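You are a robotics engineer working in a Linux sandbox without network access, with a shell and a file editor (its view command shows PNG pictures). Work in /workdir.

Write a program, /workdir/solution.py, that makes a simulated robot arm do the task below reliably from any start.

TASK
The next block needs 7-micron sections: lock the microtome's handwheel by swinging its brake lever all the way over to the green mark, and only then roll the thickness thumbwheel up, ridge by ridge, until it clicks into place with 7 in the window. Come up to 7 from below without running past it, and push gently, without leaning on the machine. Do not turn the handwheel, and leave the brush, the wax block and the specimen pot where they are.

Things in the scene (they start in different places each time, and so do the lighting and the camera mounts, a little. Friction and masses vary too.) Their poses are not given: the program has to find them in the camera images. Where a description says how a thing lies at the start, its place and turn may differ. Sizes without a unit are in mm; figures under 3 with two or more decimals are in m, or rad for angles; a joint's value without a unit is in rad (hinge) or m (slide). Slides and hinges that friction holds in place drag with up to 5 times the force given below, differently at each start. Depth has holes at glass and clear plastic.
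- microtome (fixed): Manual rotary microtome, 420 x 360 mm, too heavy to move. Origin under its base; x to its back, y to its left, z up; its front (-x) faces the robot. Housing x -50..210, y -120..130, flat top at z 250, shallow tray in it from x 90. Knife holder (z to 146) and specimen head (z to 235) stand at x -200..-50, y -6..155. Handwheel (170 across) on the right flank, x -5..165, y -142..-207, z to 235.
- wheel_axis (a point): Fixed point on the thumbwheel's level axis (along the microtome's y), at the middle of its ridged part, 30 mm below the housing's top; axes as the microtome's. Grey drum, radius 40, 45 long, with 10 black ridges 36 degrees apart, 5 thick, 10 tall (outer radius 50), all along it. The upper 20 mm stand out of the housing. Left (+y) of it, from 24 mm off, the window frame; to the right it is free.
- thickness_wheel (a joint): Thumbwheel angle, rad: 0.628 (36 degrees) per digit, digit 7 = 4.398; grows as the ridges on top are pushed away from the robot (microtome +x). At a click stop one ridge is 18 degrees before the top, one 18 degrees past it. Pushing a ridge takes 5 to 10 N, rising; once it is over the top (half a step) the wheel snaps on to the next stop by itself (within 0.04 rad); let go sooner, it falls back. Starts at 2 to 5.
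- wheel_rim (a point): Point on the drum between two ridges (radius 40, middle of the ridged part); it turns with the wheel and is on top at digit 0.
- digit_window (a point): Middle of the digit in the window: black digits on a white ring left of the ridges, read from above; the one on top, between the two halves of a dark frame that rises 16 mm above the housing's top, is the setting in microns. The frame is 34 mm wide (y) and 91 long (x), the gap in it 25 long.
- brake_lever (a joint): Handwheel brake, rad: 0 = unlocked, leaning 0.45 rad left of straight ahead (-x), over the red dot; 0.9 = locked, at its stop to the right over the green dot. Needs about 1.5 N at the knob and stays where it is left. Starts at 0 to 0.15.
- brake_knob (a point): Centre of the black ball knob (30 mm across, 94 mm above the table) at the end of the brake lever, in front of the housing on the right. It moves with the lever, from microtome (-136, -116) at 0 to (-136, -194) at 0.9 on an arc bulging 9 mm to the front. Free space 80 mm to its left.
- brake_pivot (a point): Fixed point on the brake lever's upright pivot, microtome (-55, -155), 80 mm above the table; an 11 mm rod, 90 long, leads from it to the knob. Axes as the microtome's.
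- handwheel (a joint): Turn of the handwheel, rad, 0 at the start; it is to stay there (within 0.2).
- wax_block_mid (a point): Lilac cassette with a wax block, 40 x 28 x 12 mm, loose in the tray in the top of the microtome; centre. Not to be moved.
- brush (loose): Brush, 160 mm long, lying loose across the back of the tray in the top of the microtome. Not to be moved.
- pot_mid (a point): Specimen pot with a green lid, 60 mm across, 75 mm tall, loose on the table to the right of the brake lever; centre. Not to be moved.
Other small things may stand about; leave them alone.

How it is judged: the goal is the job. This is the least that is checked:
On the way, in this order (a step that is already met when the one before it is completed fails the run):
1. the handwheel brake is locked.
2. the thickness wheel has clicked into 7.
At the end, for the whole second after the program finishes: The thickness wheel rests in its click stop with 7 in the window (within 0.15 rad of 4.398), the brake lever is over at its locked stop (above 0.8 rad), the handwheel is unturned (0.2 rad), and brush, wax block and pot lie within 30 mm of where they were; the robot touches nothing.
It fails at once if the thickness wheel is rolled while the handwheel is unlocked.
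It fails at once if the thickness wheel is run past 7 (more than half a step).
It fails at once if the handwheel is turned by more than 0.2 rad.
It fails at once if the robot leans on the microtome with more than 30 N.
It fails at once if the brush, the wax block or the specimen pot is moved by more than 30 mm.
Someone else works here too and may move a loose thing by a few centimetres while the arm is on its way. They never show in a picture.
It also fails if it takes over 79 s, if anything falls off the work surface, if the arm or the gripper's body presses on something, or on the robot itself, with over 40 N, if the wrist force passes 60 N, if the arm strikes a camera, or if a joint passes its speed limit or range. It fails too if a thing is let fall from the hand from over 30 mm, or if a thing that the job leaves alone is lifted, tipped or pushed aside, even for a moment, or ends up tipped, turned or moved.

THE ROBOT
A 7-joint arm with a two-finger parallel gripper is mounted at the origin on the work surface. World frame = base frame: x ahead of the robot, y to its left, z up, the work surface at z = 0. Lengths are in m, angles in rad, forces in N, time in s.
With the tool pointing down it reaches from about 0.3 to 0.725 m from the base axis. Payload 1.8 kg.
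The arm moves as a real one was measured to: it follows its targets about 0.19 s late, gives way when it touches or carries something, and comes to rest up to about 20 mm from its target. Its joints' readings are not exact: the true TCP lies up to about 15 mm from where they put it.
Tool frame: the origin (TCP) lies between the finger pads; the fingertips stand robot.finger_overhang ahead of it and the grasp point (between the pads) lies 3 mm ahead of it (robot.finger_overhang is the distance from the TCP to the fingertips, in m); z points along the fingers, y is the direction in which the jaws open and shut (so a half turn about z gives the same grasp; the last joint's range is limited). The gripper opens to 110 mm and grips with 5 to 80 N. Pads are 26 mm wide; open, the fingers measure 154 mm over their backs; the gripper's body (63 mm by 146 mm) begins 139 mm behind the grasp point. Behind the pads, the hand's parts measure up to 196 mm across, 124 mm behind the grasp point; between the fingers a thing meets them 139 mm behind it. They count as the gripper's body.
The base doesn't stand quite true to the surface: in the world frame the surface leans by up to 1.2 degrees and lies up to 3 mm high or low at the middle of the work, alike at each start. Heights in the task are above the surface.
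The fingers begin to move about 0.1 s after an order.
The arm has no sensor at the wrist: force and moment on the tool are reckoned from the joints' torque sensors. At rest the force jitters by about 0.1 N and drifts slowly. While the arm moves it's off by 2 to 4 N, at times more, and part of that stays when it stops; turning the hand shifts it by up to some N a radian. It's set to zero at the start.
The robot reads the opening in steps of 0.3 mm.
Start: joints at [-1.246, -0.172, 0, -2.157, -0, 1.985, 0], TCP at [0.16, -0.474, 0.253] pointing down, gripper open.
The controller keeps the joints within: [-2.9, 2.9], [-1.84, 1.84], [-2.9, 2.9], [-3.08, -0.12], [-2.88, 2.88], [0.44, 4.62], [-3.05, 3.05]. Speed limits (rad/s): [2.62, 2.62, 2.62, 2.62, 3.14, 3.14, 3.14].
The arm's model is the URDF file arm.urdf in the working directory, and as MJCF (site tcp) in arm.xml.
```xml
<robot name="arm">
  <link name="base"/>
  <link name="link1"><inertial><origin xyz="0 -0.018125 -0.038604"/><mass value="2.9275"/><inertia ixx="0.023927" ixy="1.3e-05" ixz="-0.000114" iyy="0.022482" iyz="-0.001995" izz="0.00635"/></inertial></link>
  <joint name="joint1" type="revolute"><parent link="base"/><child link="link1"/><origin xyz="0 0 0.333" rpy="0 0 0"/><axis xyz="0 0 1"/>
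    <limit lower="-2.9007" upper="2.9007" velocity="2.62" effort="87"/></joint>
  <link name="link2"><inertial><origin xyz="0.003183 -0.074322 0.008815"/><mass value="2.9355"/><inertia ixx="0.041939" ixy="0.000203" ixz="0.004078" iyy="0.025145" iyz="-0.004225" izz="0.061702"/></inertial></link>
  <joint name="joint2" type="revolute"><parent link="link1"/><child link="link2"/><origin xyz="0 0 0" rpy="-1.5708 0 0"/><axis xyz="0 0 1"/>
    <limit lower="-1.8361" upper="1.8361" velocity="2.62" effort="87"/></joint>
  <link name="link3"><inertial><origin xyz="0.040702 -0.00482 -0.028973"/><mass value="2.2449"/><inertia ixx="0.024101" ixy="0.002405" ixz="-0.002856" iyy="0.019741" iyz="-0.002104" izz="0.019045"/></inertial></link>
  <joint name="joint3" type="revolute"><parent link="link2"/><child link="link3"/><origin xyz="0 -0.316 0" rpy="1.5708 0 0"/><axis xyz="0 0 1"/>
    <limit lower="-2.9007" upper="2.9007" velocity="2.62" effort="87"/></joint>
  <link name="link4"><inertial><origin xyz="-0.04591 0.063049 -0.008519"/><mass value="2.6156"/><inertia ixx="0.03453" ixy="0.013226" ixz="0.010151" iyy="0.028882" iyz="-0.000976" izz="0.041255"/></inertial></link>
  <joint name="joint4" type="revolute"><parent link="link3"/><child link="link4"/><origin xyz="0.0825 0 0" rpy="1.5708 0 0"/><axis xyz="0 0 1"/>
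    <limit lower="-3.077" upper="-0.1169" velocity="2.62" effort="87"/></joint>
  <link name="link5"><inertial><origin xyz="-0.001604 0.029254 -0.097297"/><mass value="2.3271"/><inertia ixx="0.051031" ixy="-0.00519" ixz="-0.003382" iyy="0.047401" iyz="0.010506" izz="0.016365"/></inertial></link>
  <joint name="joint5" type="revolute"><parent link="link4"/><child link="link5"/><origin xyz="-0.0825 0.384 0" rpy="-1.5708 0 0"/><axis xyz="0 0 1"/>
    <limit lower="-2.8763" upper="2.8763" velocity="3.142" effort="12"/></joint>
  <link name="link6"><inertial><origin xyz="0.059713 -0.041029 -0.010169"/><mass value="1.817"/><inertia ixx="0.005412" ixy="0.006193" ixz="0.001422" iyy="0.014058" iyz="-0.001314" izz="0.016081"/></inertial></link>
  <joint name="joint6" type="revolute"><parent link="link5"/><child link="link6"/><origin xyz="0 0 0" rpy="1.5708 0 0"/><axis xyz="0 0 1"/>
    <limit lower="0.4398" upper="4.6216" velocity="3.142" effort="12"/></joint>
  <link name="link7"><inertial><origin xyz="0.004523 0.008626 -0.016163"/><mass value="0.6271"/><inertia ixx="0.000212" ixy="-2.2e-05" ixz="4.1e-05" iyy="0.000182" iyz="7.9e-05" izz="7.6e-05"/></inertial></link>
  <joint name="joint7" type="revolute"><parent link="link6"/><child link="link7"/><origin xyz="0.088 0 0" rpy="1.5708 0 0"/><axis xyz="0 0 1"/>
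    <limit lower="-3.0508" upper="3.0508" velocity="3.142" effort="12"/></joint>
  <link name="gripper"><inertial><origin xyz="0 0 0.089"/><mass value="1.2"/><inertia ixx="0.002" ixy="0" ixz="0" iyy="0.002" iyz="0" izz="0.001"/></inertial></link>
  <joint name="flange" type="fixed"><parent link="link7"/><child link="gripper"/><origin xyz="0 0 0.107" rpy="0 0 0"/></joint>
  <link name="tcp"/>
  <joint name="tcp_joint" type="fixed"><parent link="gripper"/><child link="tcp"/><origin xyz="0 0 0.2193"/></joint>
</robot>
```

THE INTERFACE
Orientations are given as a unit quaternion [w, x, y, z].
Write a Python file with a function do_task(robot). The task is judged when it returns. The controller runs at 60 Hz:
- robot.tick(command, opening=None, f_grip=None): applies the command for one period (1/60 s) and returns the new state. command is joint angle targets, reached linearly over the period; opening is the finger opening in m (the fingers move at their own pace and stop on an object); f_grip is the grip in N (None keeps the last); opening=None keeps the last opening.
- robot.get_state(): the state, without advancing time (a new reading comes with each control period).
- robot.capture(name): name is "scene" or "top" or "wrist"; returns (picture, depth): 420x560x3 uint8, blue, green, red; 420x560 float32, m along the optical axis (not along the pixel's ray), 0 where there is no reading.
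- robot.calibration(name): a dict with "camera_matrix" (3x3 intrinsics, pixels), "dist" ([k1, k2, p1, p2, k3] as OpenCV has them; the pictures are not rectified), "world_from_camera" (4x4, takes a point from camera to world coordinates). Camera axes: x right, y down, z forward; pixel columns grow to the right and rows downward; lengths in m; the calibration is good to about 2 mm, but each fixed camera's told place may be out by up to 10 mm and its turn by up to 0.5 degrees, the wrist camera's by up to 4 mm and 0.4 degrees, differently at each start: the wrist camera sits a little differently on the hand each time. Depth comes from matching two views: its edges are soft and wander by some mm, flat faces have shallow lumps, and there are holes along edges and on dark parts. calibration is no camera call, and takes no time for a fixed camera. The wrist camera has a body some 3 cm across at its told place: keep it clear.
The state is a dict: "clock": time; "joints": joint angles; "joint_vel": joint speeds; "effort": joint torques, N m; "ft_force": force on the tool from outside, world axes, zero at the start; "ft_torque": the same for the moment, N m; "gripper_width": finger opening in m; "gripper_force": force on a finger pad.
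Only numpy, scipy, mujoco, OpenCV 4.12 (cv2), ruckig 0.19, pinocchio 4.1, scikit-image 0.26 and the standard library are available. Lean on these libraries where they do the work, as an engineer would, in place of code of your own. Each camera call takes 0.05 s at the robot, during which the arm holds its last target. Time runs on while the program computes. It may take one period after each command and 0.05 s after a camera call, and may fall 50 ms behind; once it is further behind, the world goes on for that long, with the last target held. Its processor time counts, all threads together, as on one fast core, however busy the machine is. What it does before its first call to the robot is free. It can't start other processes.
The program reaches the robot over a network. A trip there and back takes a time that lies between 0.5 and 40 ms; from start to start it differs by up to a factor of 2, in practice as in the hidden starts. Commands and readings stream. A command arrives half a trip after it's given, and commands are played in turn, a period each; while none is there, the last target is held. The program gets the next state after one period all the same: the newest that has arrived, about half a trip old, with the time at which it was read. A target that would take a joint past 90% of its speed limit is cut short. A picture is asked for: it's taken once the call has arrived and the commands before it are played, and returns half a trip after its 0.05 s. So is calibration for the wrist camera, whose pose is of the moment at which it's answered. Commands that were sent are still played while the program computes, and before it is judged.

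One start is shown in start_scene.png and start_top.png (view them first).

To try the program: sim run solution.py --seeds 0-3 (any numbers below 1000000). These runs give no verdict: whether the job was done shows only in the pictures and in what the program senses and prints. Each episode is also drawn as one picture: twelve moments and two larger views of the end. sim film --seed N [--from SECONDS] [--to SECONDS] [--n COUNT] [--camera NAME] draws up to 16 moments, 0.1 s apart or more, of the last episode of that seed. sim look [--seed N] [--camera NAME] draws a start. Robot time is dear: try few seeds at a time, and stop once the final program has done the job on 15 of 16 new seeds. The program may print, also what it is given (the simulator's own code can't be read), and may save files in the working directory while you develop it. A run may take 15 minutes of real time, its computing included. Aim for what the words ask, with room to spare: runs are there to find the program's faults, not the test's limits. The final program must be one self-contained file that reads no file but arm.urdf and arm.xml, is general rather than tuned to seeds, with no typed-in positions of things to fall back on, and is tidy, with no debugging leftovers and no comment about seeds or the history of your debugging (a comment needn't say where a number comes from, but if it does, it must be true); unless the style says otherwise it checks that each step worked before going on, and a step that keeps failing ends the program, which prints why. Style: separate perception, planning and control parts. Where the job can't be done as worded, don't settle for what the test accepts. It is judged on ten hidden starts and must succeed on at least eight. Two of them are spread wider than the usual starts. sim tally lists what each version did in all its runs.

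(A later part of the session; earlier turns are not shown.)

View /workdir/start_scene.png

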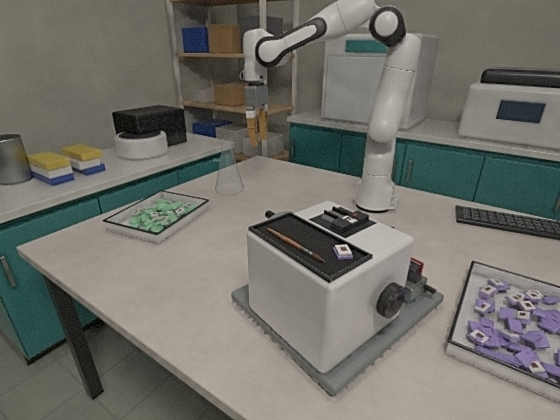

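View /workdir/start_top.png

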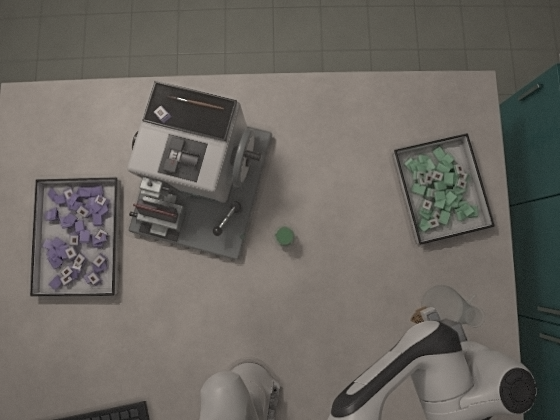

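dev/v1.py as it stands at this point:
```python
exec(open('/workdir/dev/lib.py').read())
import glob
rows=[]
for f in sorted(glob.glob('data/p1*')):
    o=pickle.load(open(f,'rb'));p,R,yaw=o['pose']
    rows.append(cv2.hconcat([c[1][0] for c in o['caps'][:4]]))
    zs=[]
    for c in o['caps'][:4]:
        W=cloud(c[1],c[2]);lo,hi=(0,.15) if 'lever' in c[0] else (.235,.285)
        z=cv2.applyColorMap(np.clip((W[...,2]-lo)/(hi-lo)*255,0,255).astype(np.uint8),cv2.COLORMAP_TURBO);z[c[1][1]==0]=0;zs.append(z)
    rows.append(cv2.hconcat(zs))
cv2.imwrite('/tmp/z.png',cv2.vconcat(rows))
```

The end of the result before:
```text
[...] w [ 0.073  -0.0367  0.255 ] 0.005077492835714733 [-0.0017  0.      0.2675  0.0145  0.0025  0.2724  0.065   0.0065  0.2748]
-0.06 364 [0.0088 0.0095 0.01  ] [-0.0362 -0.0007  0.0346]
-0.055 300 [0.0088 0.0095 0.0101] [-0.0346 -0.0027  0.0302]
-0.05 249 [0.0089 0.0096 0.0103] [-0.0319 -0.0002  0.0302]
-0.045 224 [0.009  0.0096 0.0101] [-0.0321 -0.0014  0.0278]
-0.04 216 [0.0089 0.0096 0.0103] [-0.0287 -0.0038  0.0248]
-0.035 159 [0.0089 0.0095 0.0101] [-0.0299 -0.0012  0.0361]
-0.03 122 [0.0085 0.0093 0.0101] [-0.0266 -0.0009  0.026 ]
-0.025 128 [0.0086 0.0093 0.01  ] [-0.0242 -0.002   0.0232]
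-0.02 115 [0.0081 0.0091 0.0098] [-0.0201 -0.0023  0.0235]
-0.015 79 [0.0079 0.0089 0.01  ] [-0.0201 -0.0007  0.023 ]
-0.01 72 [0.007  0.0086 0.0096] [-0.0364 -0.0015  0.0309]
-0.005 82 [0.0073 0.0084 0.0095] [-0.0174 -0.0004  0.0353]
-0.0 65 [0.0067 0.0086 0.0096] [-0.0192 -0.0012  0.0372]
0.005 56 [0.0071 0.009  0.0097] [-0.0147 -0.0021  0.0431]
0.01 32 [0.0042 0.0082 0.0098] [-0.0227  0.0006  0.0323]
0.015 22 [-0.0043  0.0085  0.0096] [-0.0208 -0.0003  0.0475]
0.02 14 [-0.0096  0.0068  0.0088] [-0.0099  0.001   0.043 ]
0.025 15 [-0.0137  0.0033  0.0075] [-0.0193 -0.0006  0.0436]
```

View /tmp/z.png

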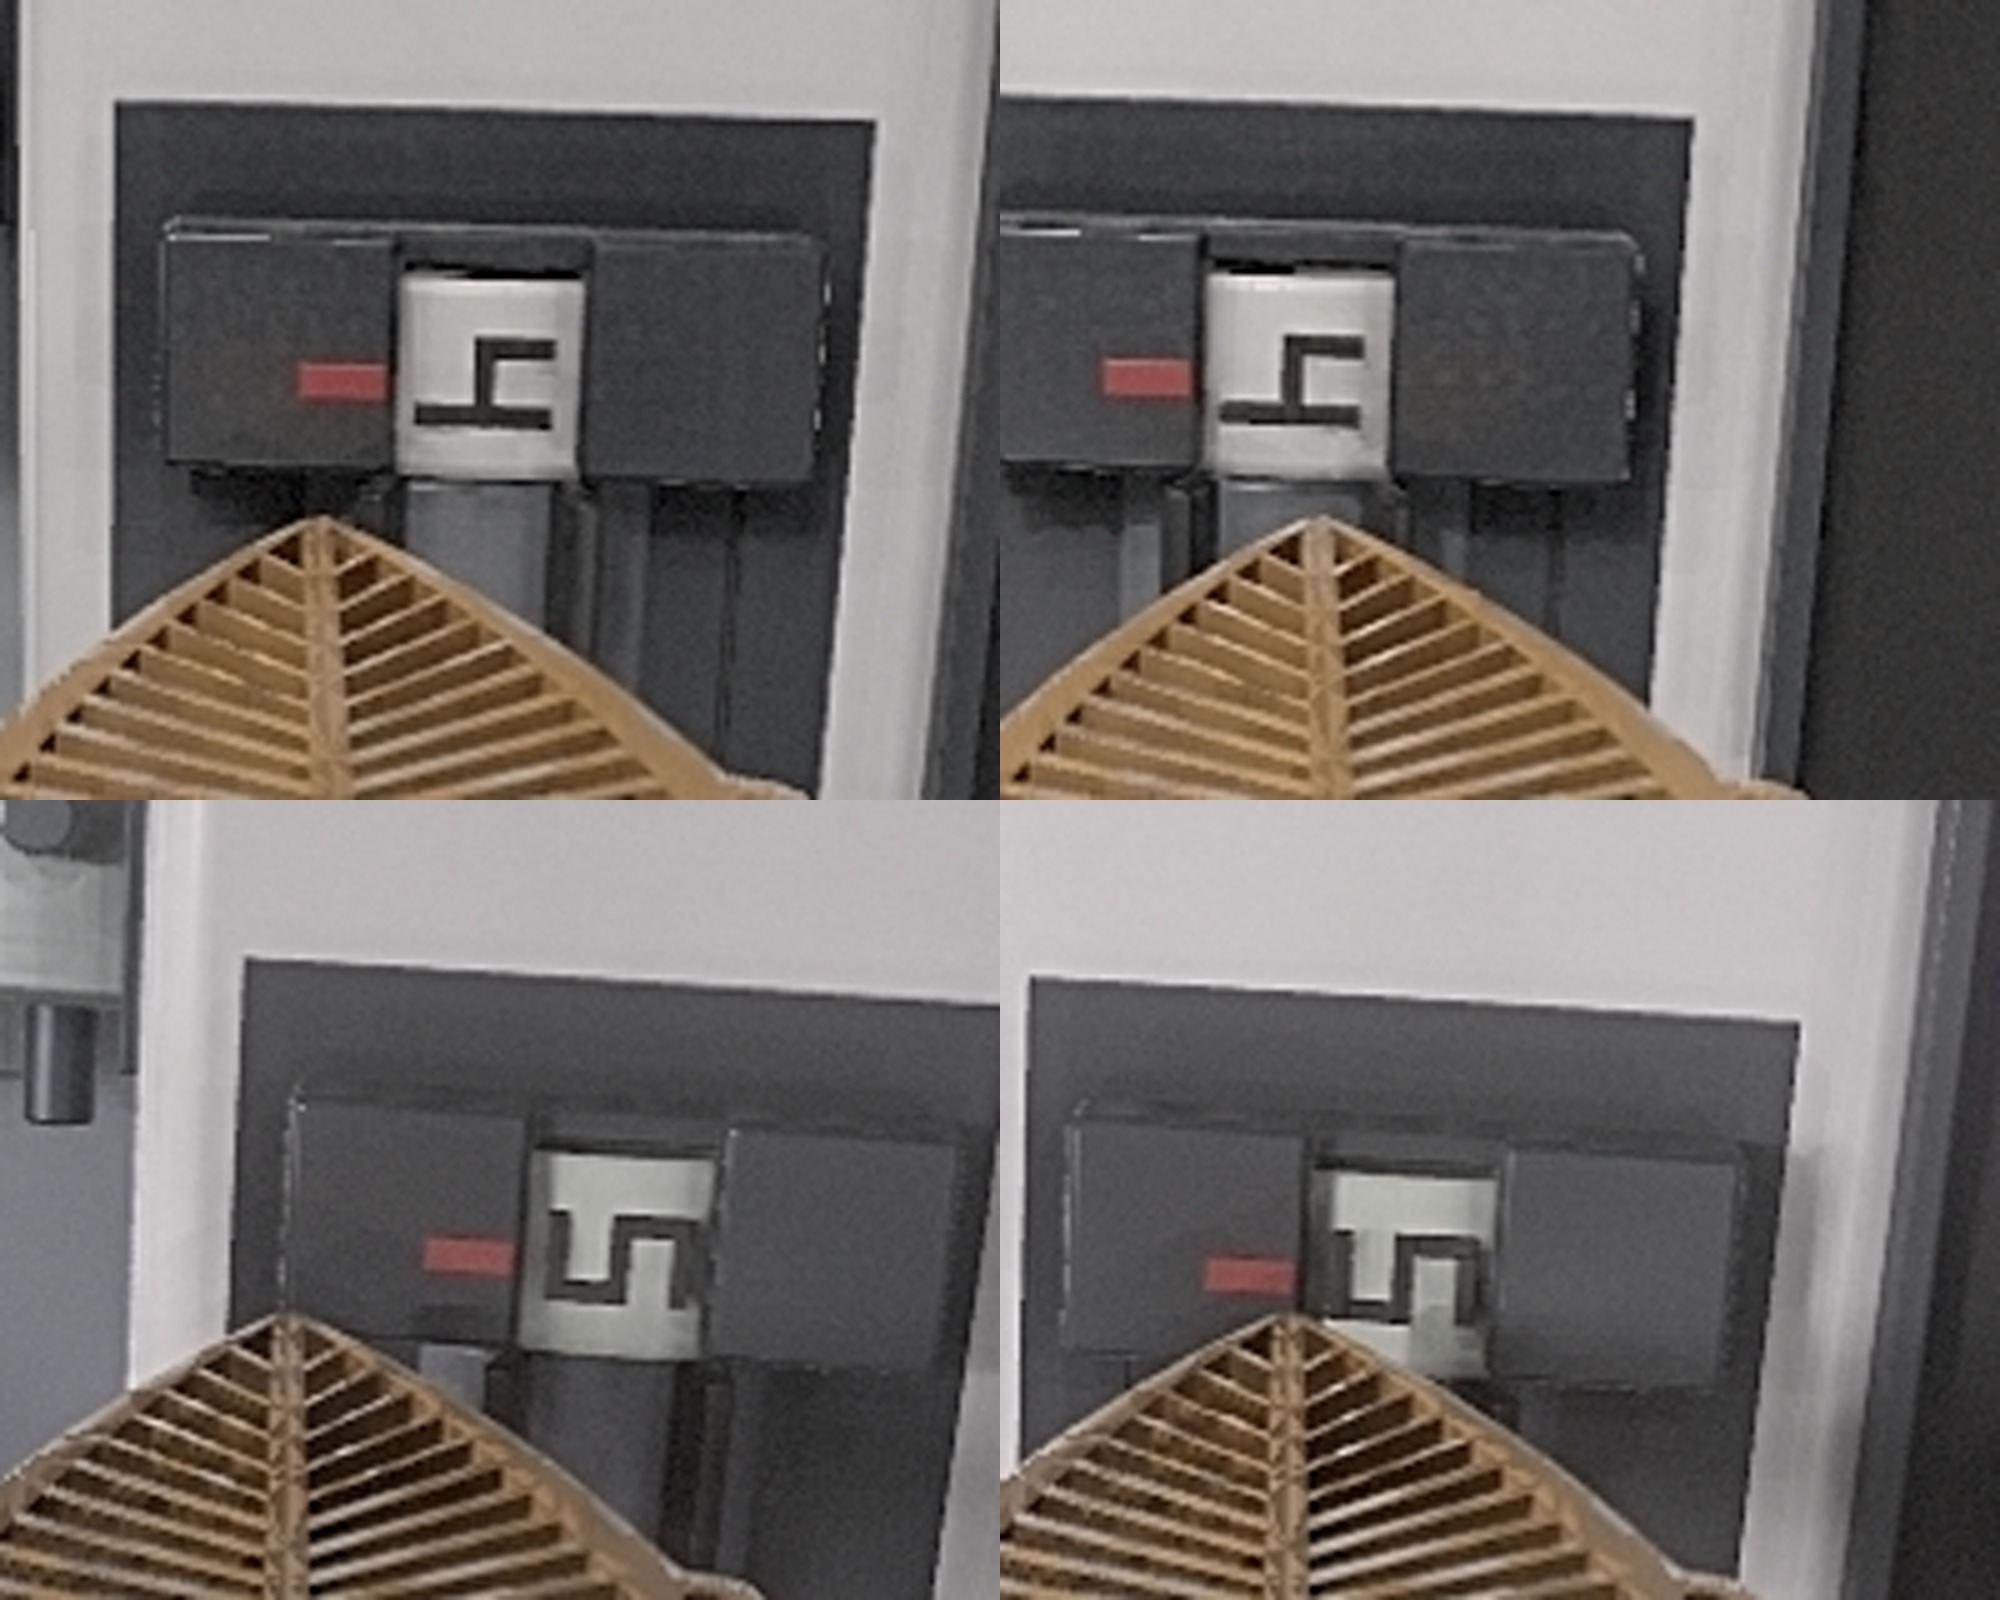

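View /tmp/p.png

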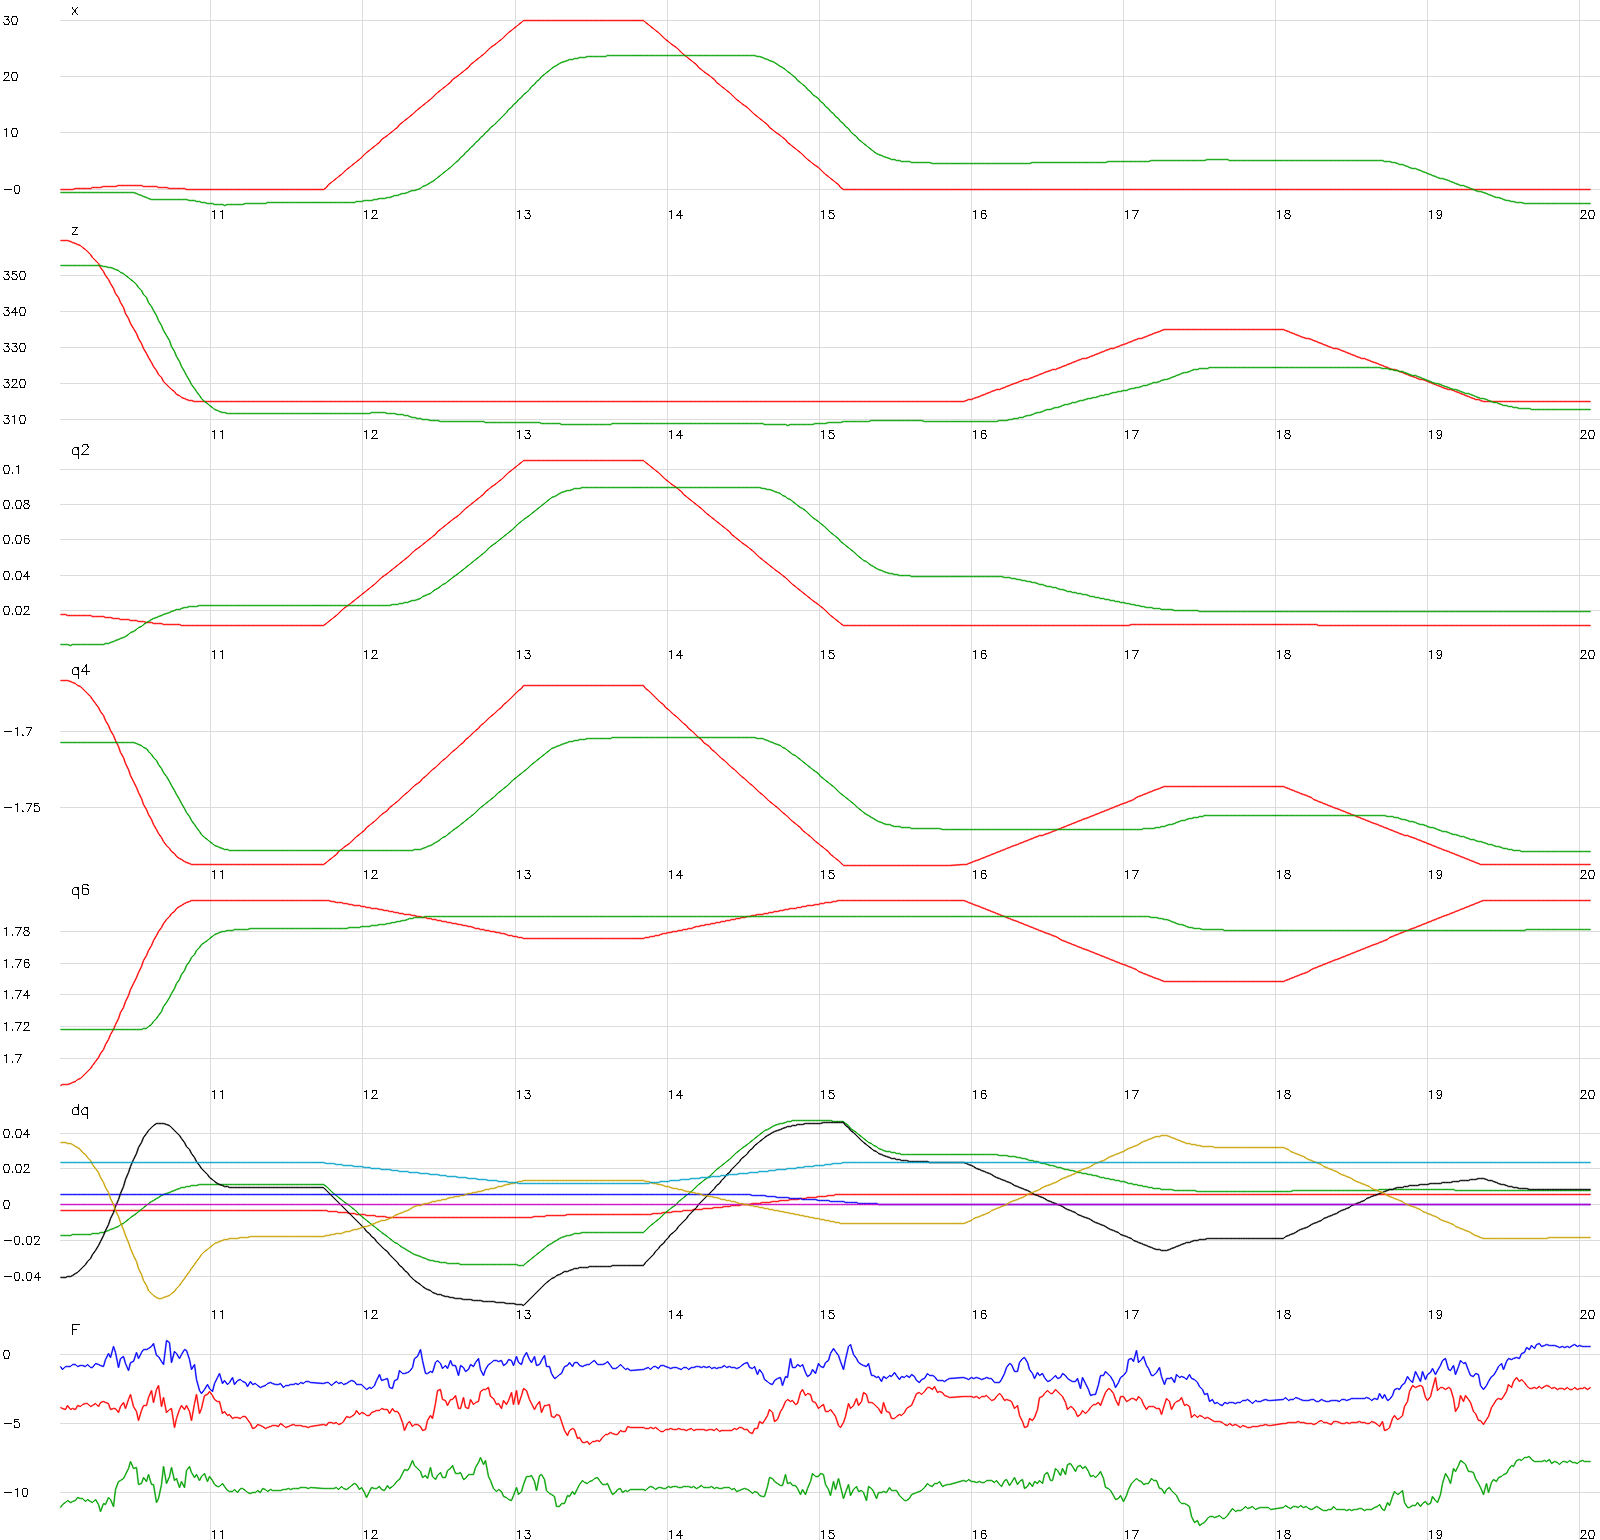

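```bash
cd /workdir; cat > dev/fit.py <<'E'
exec(open('/workdir/dev/lib.py').read())
import glob
from scipy.optimize import least_squares
from multiprocessing import Pool
logs=[pickle.load(open(f,'rb'))['log'] for f in sorted(glob.glob('data/p1*'))]
M=mujoco.MjModel.from_xml_path('arm.xml');M.opt.timestep=1/480;M.opt.gravity[:]=0;M.opt.integrator=3
M.dof_solimp[:,:2]=.9999;M.dof_solref[:,0]=.005
Kq=np.array([40,30,50,25,35,25,10.]);Kd=np.array([4,6,5,5,3,2,1.])
def sim(x,L):
    D=mujoco.MjData(M);D.qpos[:]=L[0][1]['joints'];M.dof_frictionloss[:]=np.abs(x[:7])
    kx=np.r_[[x[7]*1000]*3,[x[8]*15]*3];kxd=np.r_[[x[9]*37]*3,[x[10]*2]*3]
    M.dof_damping[:]=Kd*x[11]
    tc=np.array([s['clock'] for q,s in L]);Q=np.array([q for q,s in L])
    T=np.arange(0,tc[-1],1/480);Qt=np.stack([np.interp(T-x[12]*.1,tc,Q[:,j]) for j in range(7)],1)
    J=np.zeros((6,7));out=[]
    for q in Qt:
        mujoco.mj_step1(M,D);mujoco.mj_jac(M,D,J[:3],J[3:],D.site_xpos[0]-D.site_xmat[0][2::3]*x[14]*.2,8)
        e=q-D.qpos
        D.qfrc_applied[:]=Kq*x[15]*e+J.T@(kx*(J@e)-kxd*(J@D.qvel))+J[2]*x[13]+D.qfrc_bias
        mujoco.mj_step2(M,D);out.append(D.qpos.copy())
    out=np.array(out);return np.stack([np.interp(tc,T,out[:,j]) for j in range(7)],1)
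def res(x): return np.concatenate([(sim(x,L)-np.array([s['joints'] for q,s in L]))[::3].ravel() for L in logs])
if __name__=='__main__':
    x=np.r_[1,1.5,1,1.5,.8,.5,.5,.75,1,1,1,1,.3,-3,1,1.]
    with Pool(4) as P:
        def jac(x):
            r=P.map(res,[x]+[x+.02*e for e in np.eye(len(x))]);return (np.array(r[1:])-r[0]).T/.02
        print(res(x).std())
        jf=lambda x:np.c_[jac(x)[:,:-1]]
        r=least_squares(lambda y:res(np.r_[y,1]),x[:-1],lambda y:jf(np.r_[y,1]),max_nfev=15)
    print(r.x,r.fun.reshape(-1,7).std(0))
E
time python3 dev/fit.py
```

```bash
cd /workdir; cat > dev/v3.py <<'E'
exec(open('/workdir/dev/lib.py').read())
import glob
rows=[]
for f in sorted(glob.glob('data/p0*')):
    o=pickle.load(open(f,'rb'))
    a=o['wrist'][0][0];b=o['closed'][0][0]
    r=np.hstack([a[220:270,170:220],a[220:270,350:400],b[220:270,255:305]]).astype(float)
    ch=(r[...,2]-r[...,0])/(r.sum(2)+1)*3
    rows.append(np.hstack([r,np.dstack([np.clip(ch*300,0,255)]*3)]).astype(np.uint8))
    tp,tR,_=fk(o['s']['joints']);F=(cloud(*o['closed'])-tp)@tR;ok=o['closed'][0][1]>0
    k=ok&(F[...,2]>-.08)&(F[...,2]<-.01)&(abs(F[...,0]-.009)<.008)&(abs(F[...,1])<.015)
    P=F[k];print(np.polyfit(P[:,2],P[:,0],1),np.median(P[:,0]),o['closed'][1]['camera_matrix'][0])
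    k=ok&(F[...,2]<-.09)&(F[...,2]>-.16)&(abs(abs(F[...,1])-.03)<.008)
    for v0,v1 in((345,355),(360,372),(385,400)): print('  ',np.median(F[v0:v1,160:220].reshape(-1,3),0),np.median(F[v0:v1,340:400].reshape(-1,3),0))
cv2.imwrite('/tmp/z.png',cv2.resize(np.vstack(rows),None,fx=6,fy=6,interpolation=cv2.INTER_NEAREST))
E
python3 dev/v3.py
```

View /tmp/z.png

```text
0.013370197165145111
[  0.5035   1.2687   0.3435   0.9238 -12.7427   0.9421   0.9797   0.437    2.6695   1.0319   2.3414   1.0764   0.893   -3.881    0.872 ] [0.0016 0.0016 0.0015 0.0018 0.     0.0022 0.0008]

real	0m18.969s
user	0m51.082s
sys	0m0.178s
```

```text
[-0.0144  0.0075] 0.008287796953303018 [361.4791   0.     278.2443]
   [ 0.0104 -0.028  -0.1042] [ 0.0102  0.0269 -0.1039]
   [ 0.0104 -0.0262 -0.1118] [ 0.0104  0.025  -0.1117]
   [ 0.0096 -0.024  -0.1214] [ 0.0096  0.0227 -0.1214]
[-0.0138  0.0088] 0.009599608979874778 [361.4791   0.     278.2443]
   [ 0.012  -0.0274 -0.1065] [ 0.012   0.0261 -0.1063]
   [ 0.012  -0.0256 -0.1138] [ 0.012   0.0244 -0.1138]
   [ 0.0113 -0.0216 -0.1231] [ 0.0111  0.0214 -0.1229]
[-0.0112  0.0086] 0.009235812922136016 [361.4791   0.     278.2443]
   [ 0.0116 -0.0274 -0.1059] [ 0.0116  0.0263 -0.1059]
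   [ 0.0114 -0.0258 -0.1131] [ 0.0116  0.0246 -0.1133]
   [ 0.0109 -0.0235 -0.1231] [ 0.0109  0.0217 -0.1229]
[-0.0139  0.0105] 0.01123184506567868 [361.4791   0.     278.2443]
   [ 0.0136 -0.0266 -0.1086] [ 0.0135  0.0256 -0.1085]
   [ 0.0136 -0.025  -0.116 ] [ 0.0137  0.0238 -0.116 ]
   [ 0.0122 -0.0231 -0.1244] [ 0.012   0.0219 -0.1242]
```

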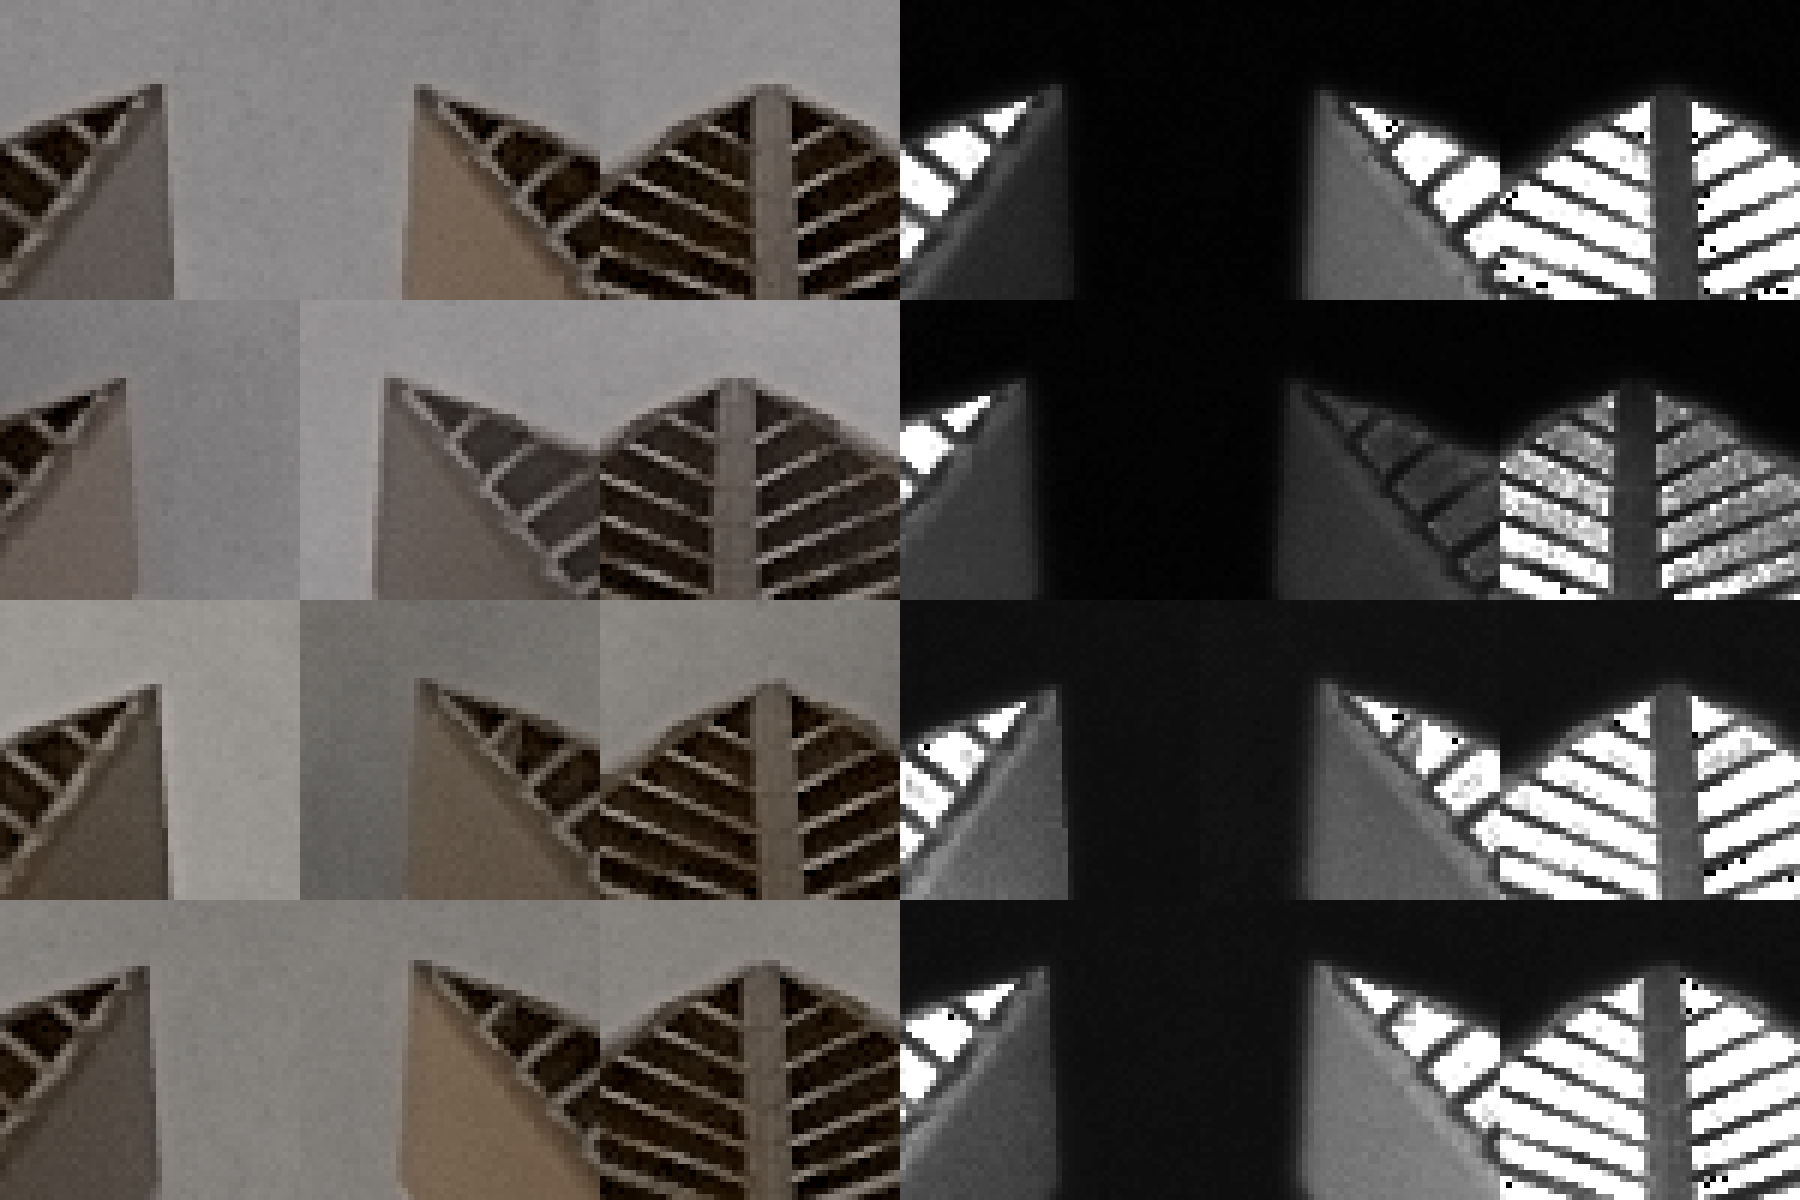

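```bash
cd /workdir; cat > dev/v4.py <<'E'
exec(open('/workdir/dev/lib.py').read())
import glob
def plane(P):
    k=np.abs(P[:,2]-np.median(P[:,2]))<.006;A=np.c_[P[:,:2],np.ones(len(P))]
    for t in(.003,.002,.0015,.0015):
        co=np.linalg.lstsq(A[k],P[k,2],rcond=None)[0];k=abs(A@co-P[:,2])<t
    return co
def ortho(W,h,ok,img,x0,x1,y0,y1,c,lo,hi):
    n=int((x1-x0)/c);mm=int((y1-y0)/c);g=np.zeros((n,mm,3),np.uint8);g2=g.copy()
    col=cv2.applyColorMap(np.clip((h-lo)/(hi-lo)*255,0,255).astype(np.uint8),cv2.COLORMAP_TURBO)
    i=((x1-W[...,0])/c).astype(int);j=((y1-W[...,1])/c).astype(int);k=ok&(i>=0)&(i<n)&(j>=0)&(j<mm)&(h<hi+.005)
    g[i[k],j[k]]=col[k];g2[i[k],j[k]]=img[k]
    return np.hstack([g,g2])
rows=[]
for f in sorted(glob.glob('data/p1*')):
    o=pickle.load(open(f,'rb'));p,R,yaw=o['pose']
    c=o['caps'][1];W=(cloud(c[1],c[2])-p)@R; ok=c[1][1]>0
    co=plane(W[ok&(W[...,0]>-.19)&(W[...,0]<-.07)&(W[...,1]>-.18)&(W[...,1]<-.04)]);h=W[...,2]-W[...,0]*co[0]-W[...,1]*co[1]-co[2]
    print(co,'table',np.median(h[ok&(h<-.012)]),'top',np.percentile(h[ok&(h>.2)&(h<.25)],90))
    k=ok&(h>.04)&(h<.1)&(W[...,1]<-.06)&(W[...,1]>-.2)
    print('knob top',np.percentile(h[k&(W[...,0]<-.11)],98),'pivot',np.median(h[k&(W[...,0]>-.07)&(W[...,1]<-.145)]))
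    a=ortho(W,h,ok,c[1][0],-.25,0,-.25,0,.001,-.03,.09)
    c=o['caps'][3];W=(cloud(c[1],c[2])-p)@R; ok=c[1][1]>0
    co=plane(W[ok&(W[...,0]>-.03)&(W[...,0]<.07)&(abs(W[...,1])<.1)&(W[...,2]<.28)]);h=W[...,2]-W[...,0]*co[0]-W[...,1]*co[1]-co[2];print(co)
    b=ortho(W,h,ok,c[1][0],-.1,.15,-.1,.15,.001,-.003,.02)
    rows.append(np.hstack([a,b]))
cv2.imwrite('/tmp/z.png',cv2.resize(np.vstack(rows),None,fx=2,fy=2,interpolation=cv2.INTER_NEAREST))
E
python3 dev/v4.py
```

View /tmp/z.png

```text
Traceback (most recent call last):
  File "/workdir/dev/v4.py", line 19, in <module>
    print(co,'table',np.median(h[ok&(h<-.012)]),'top',np.percentile(h[ok&(h>.2)&(h<.25)],90))
                                                      ~~~~~~~~~~~~~^^^^^^^^^^^^^^^^^^^^^^^^^
IndexError: index -1 is out of bounds for axis 0 with size 0
```

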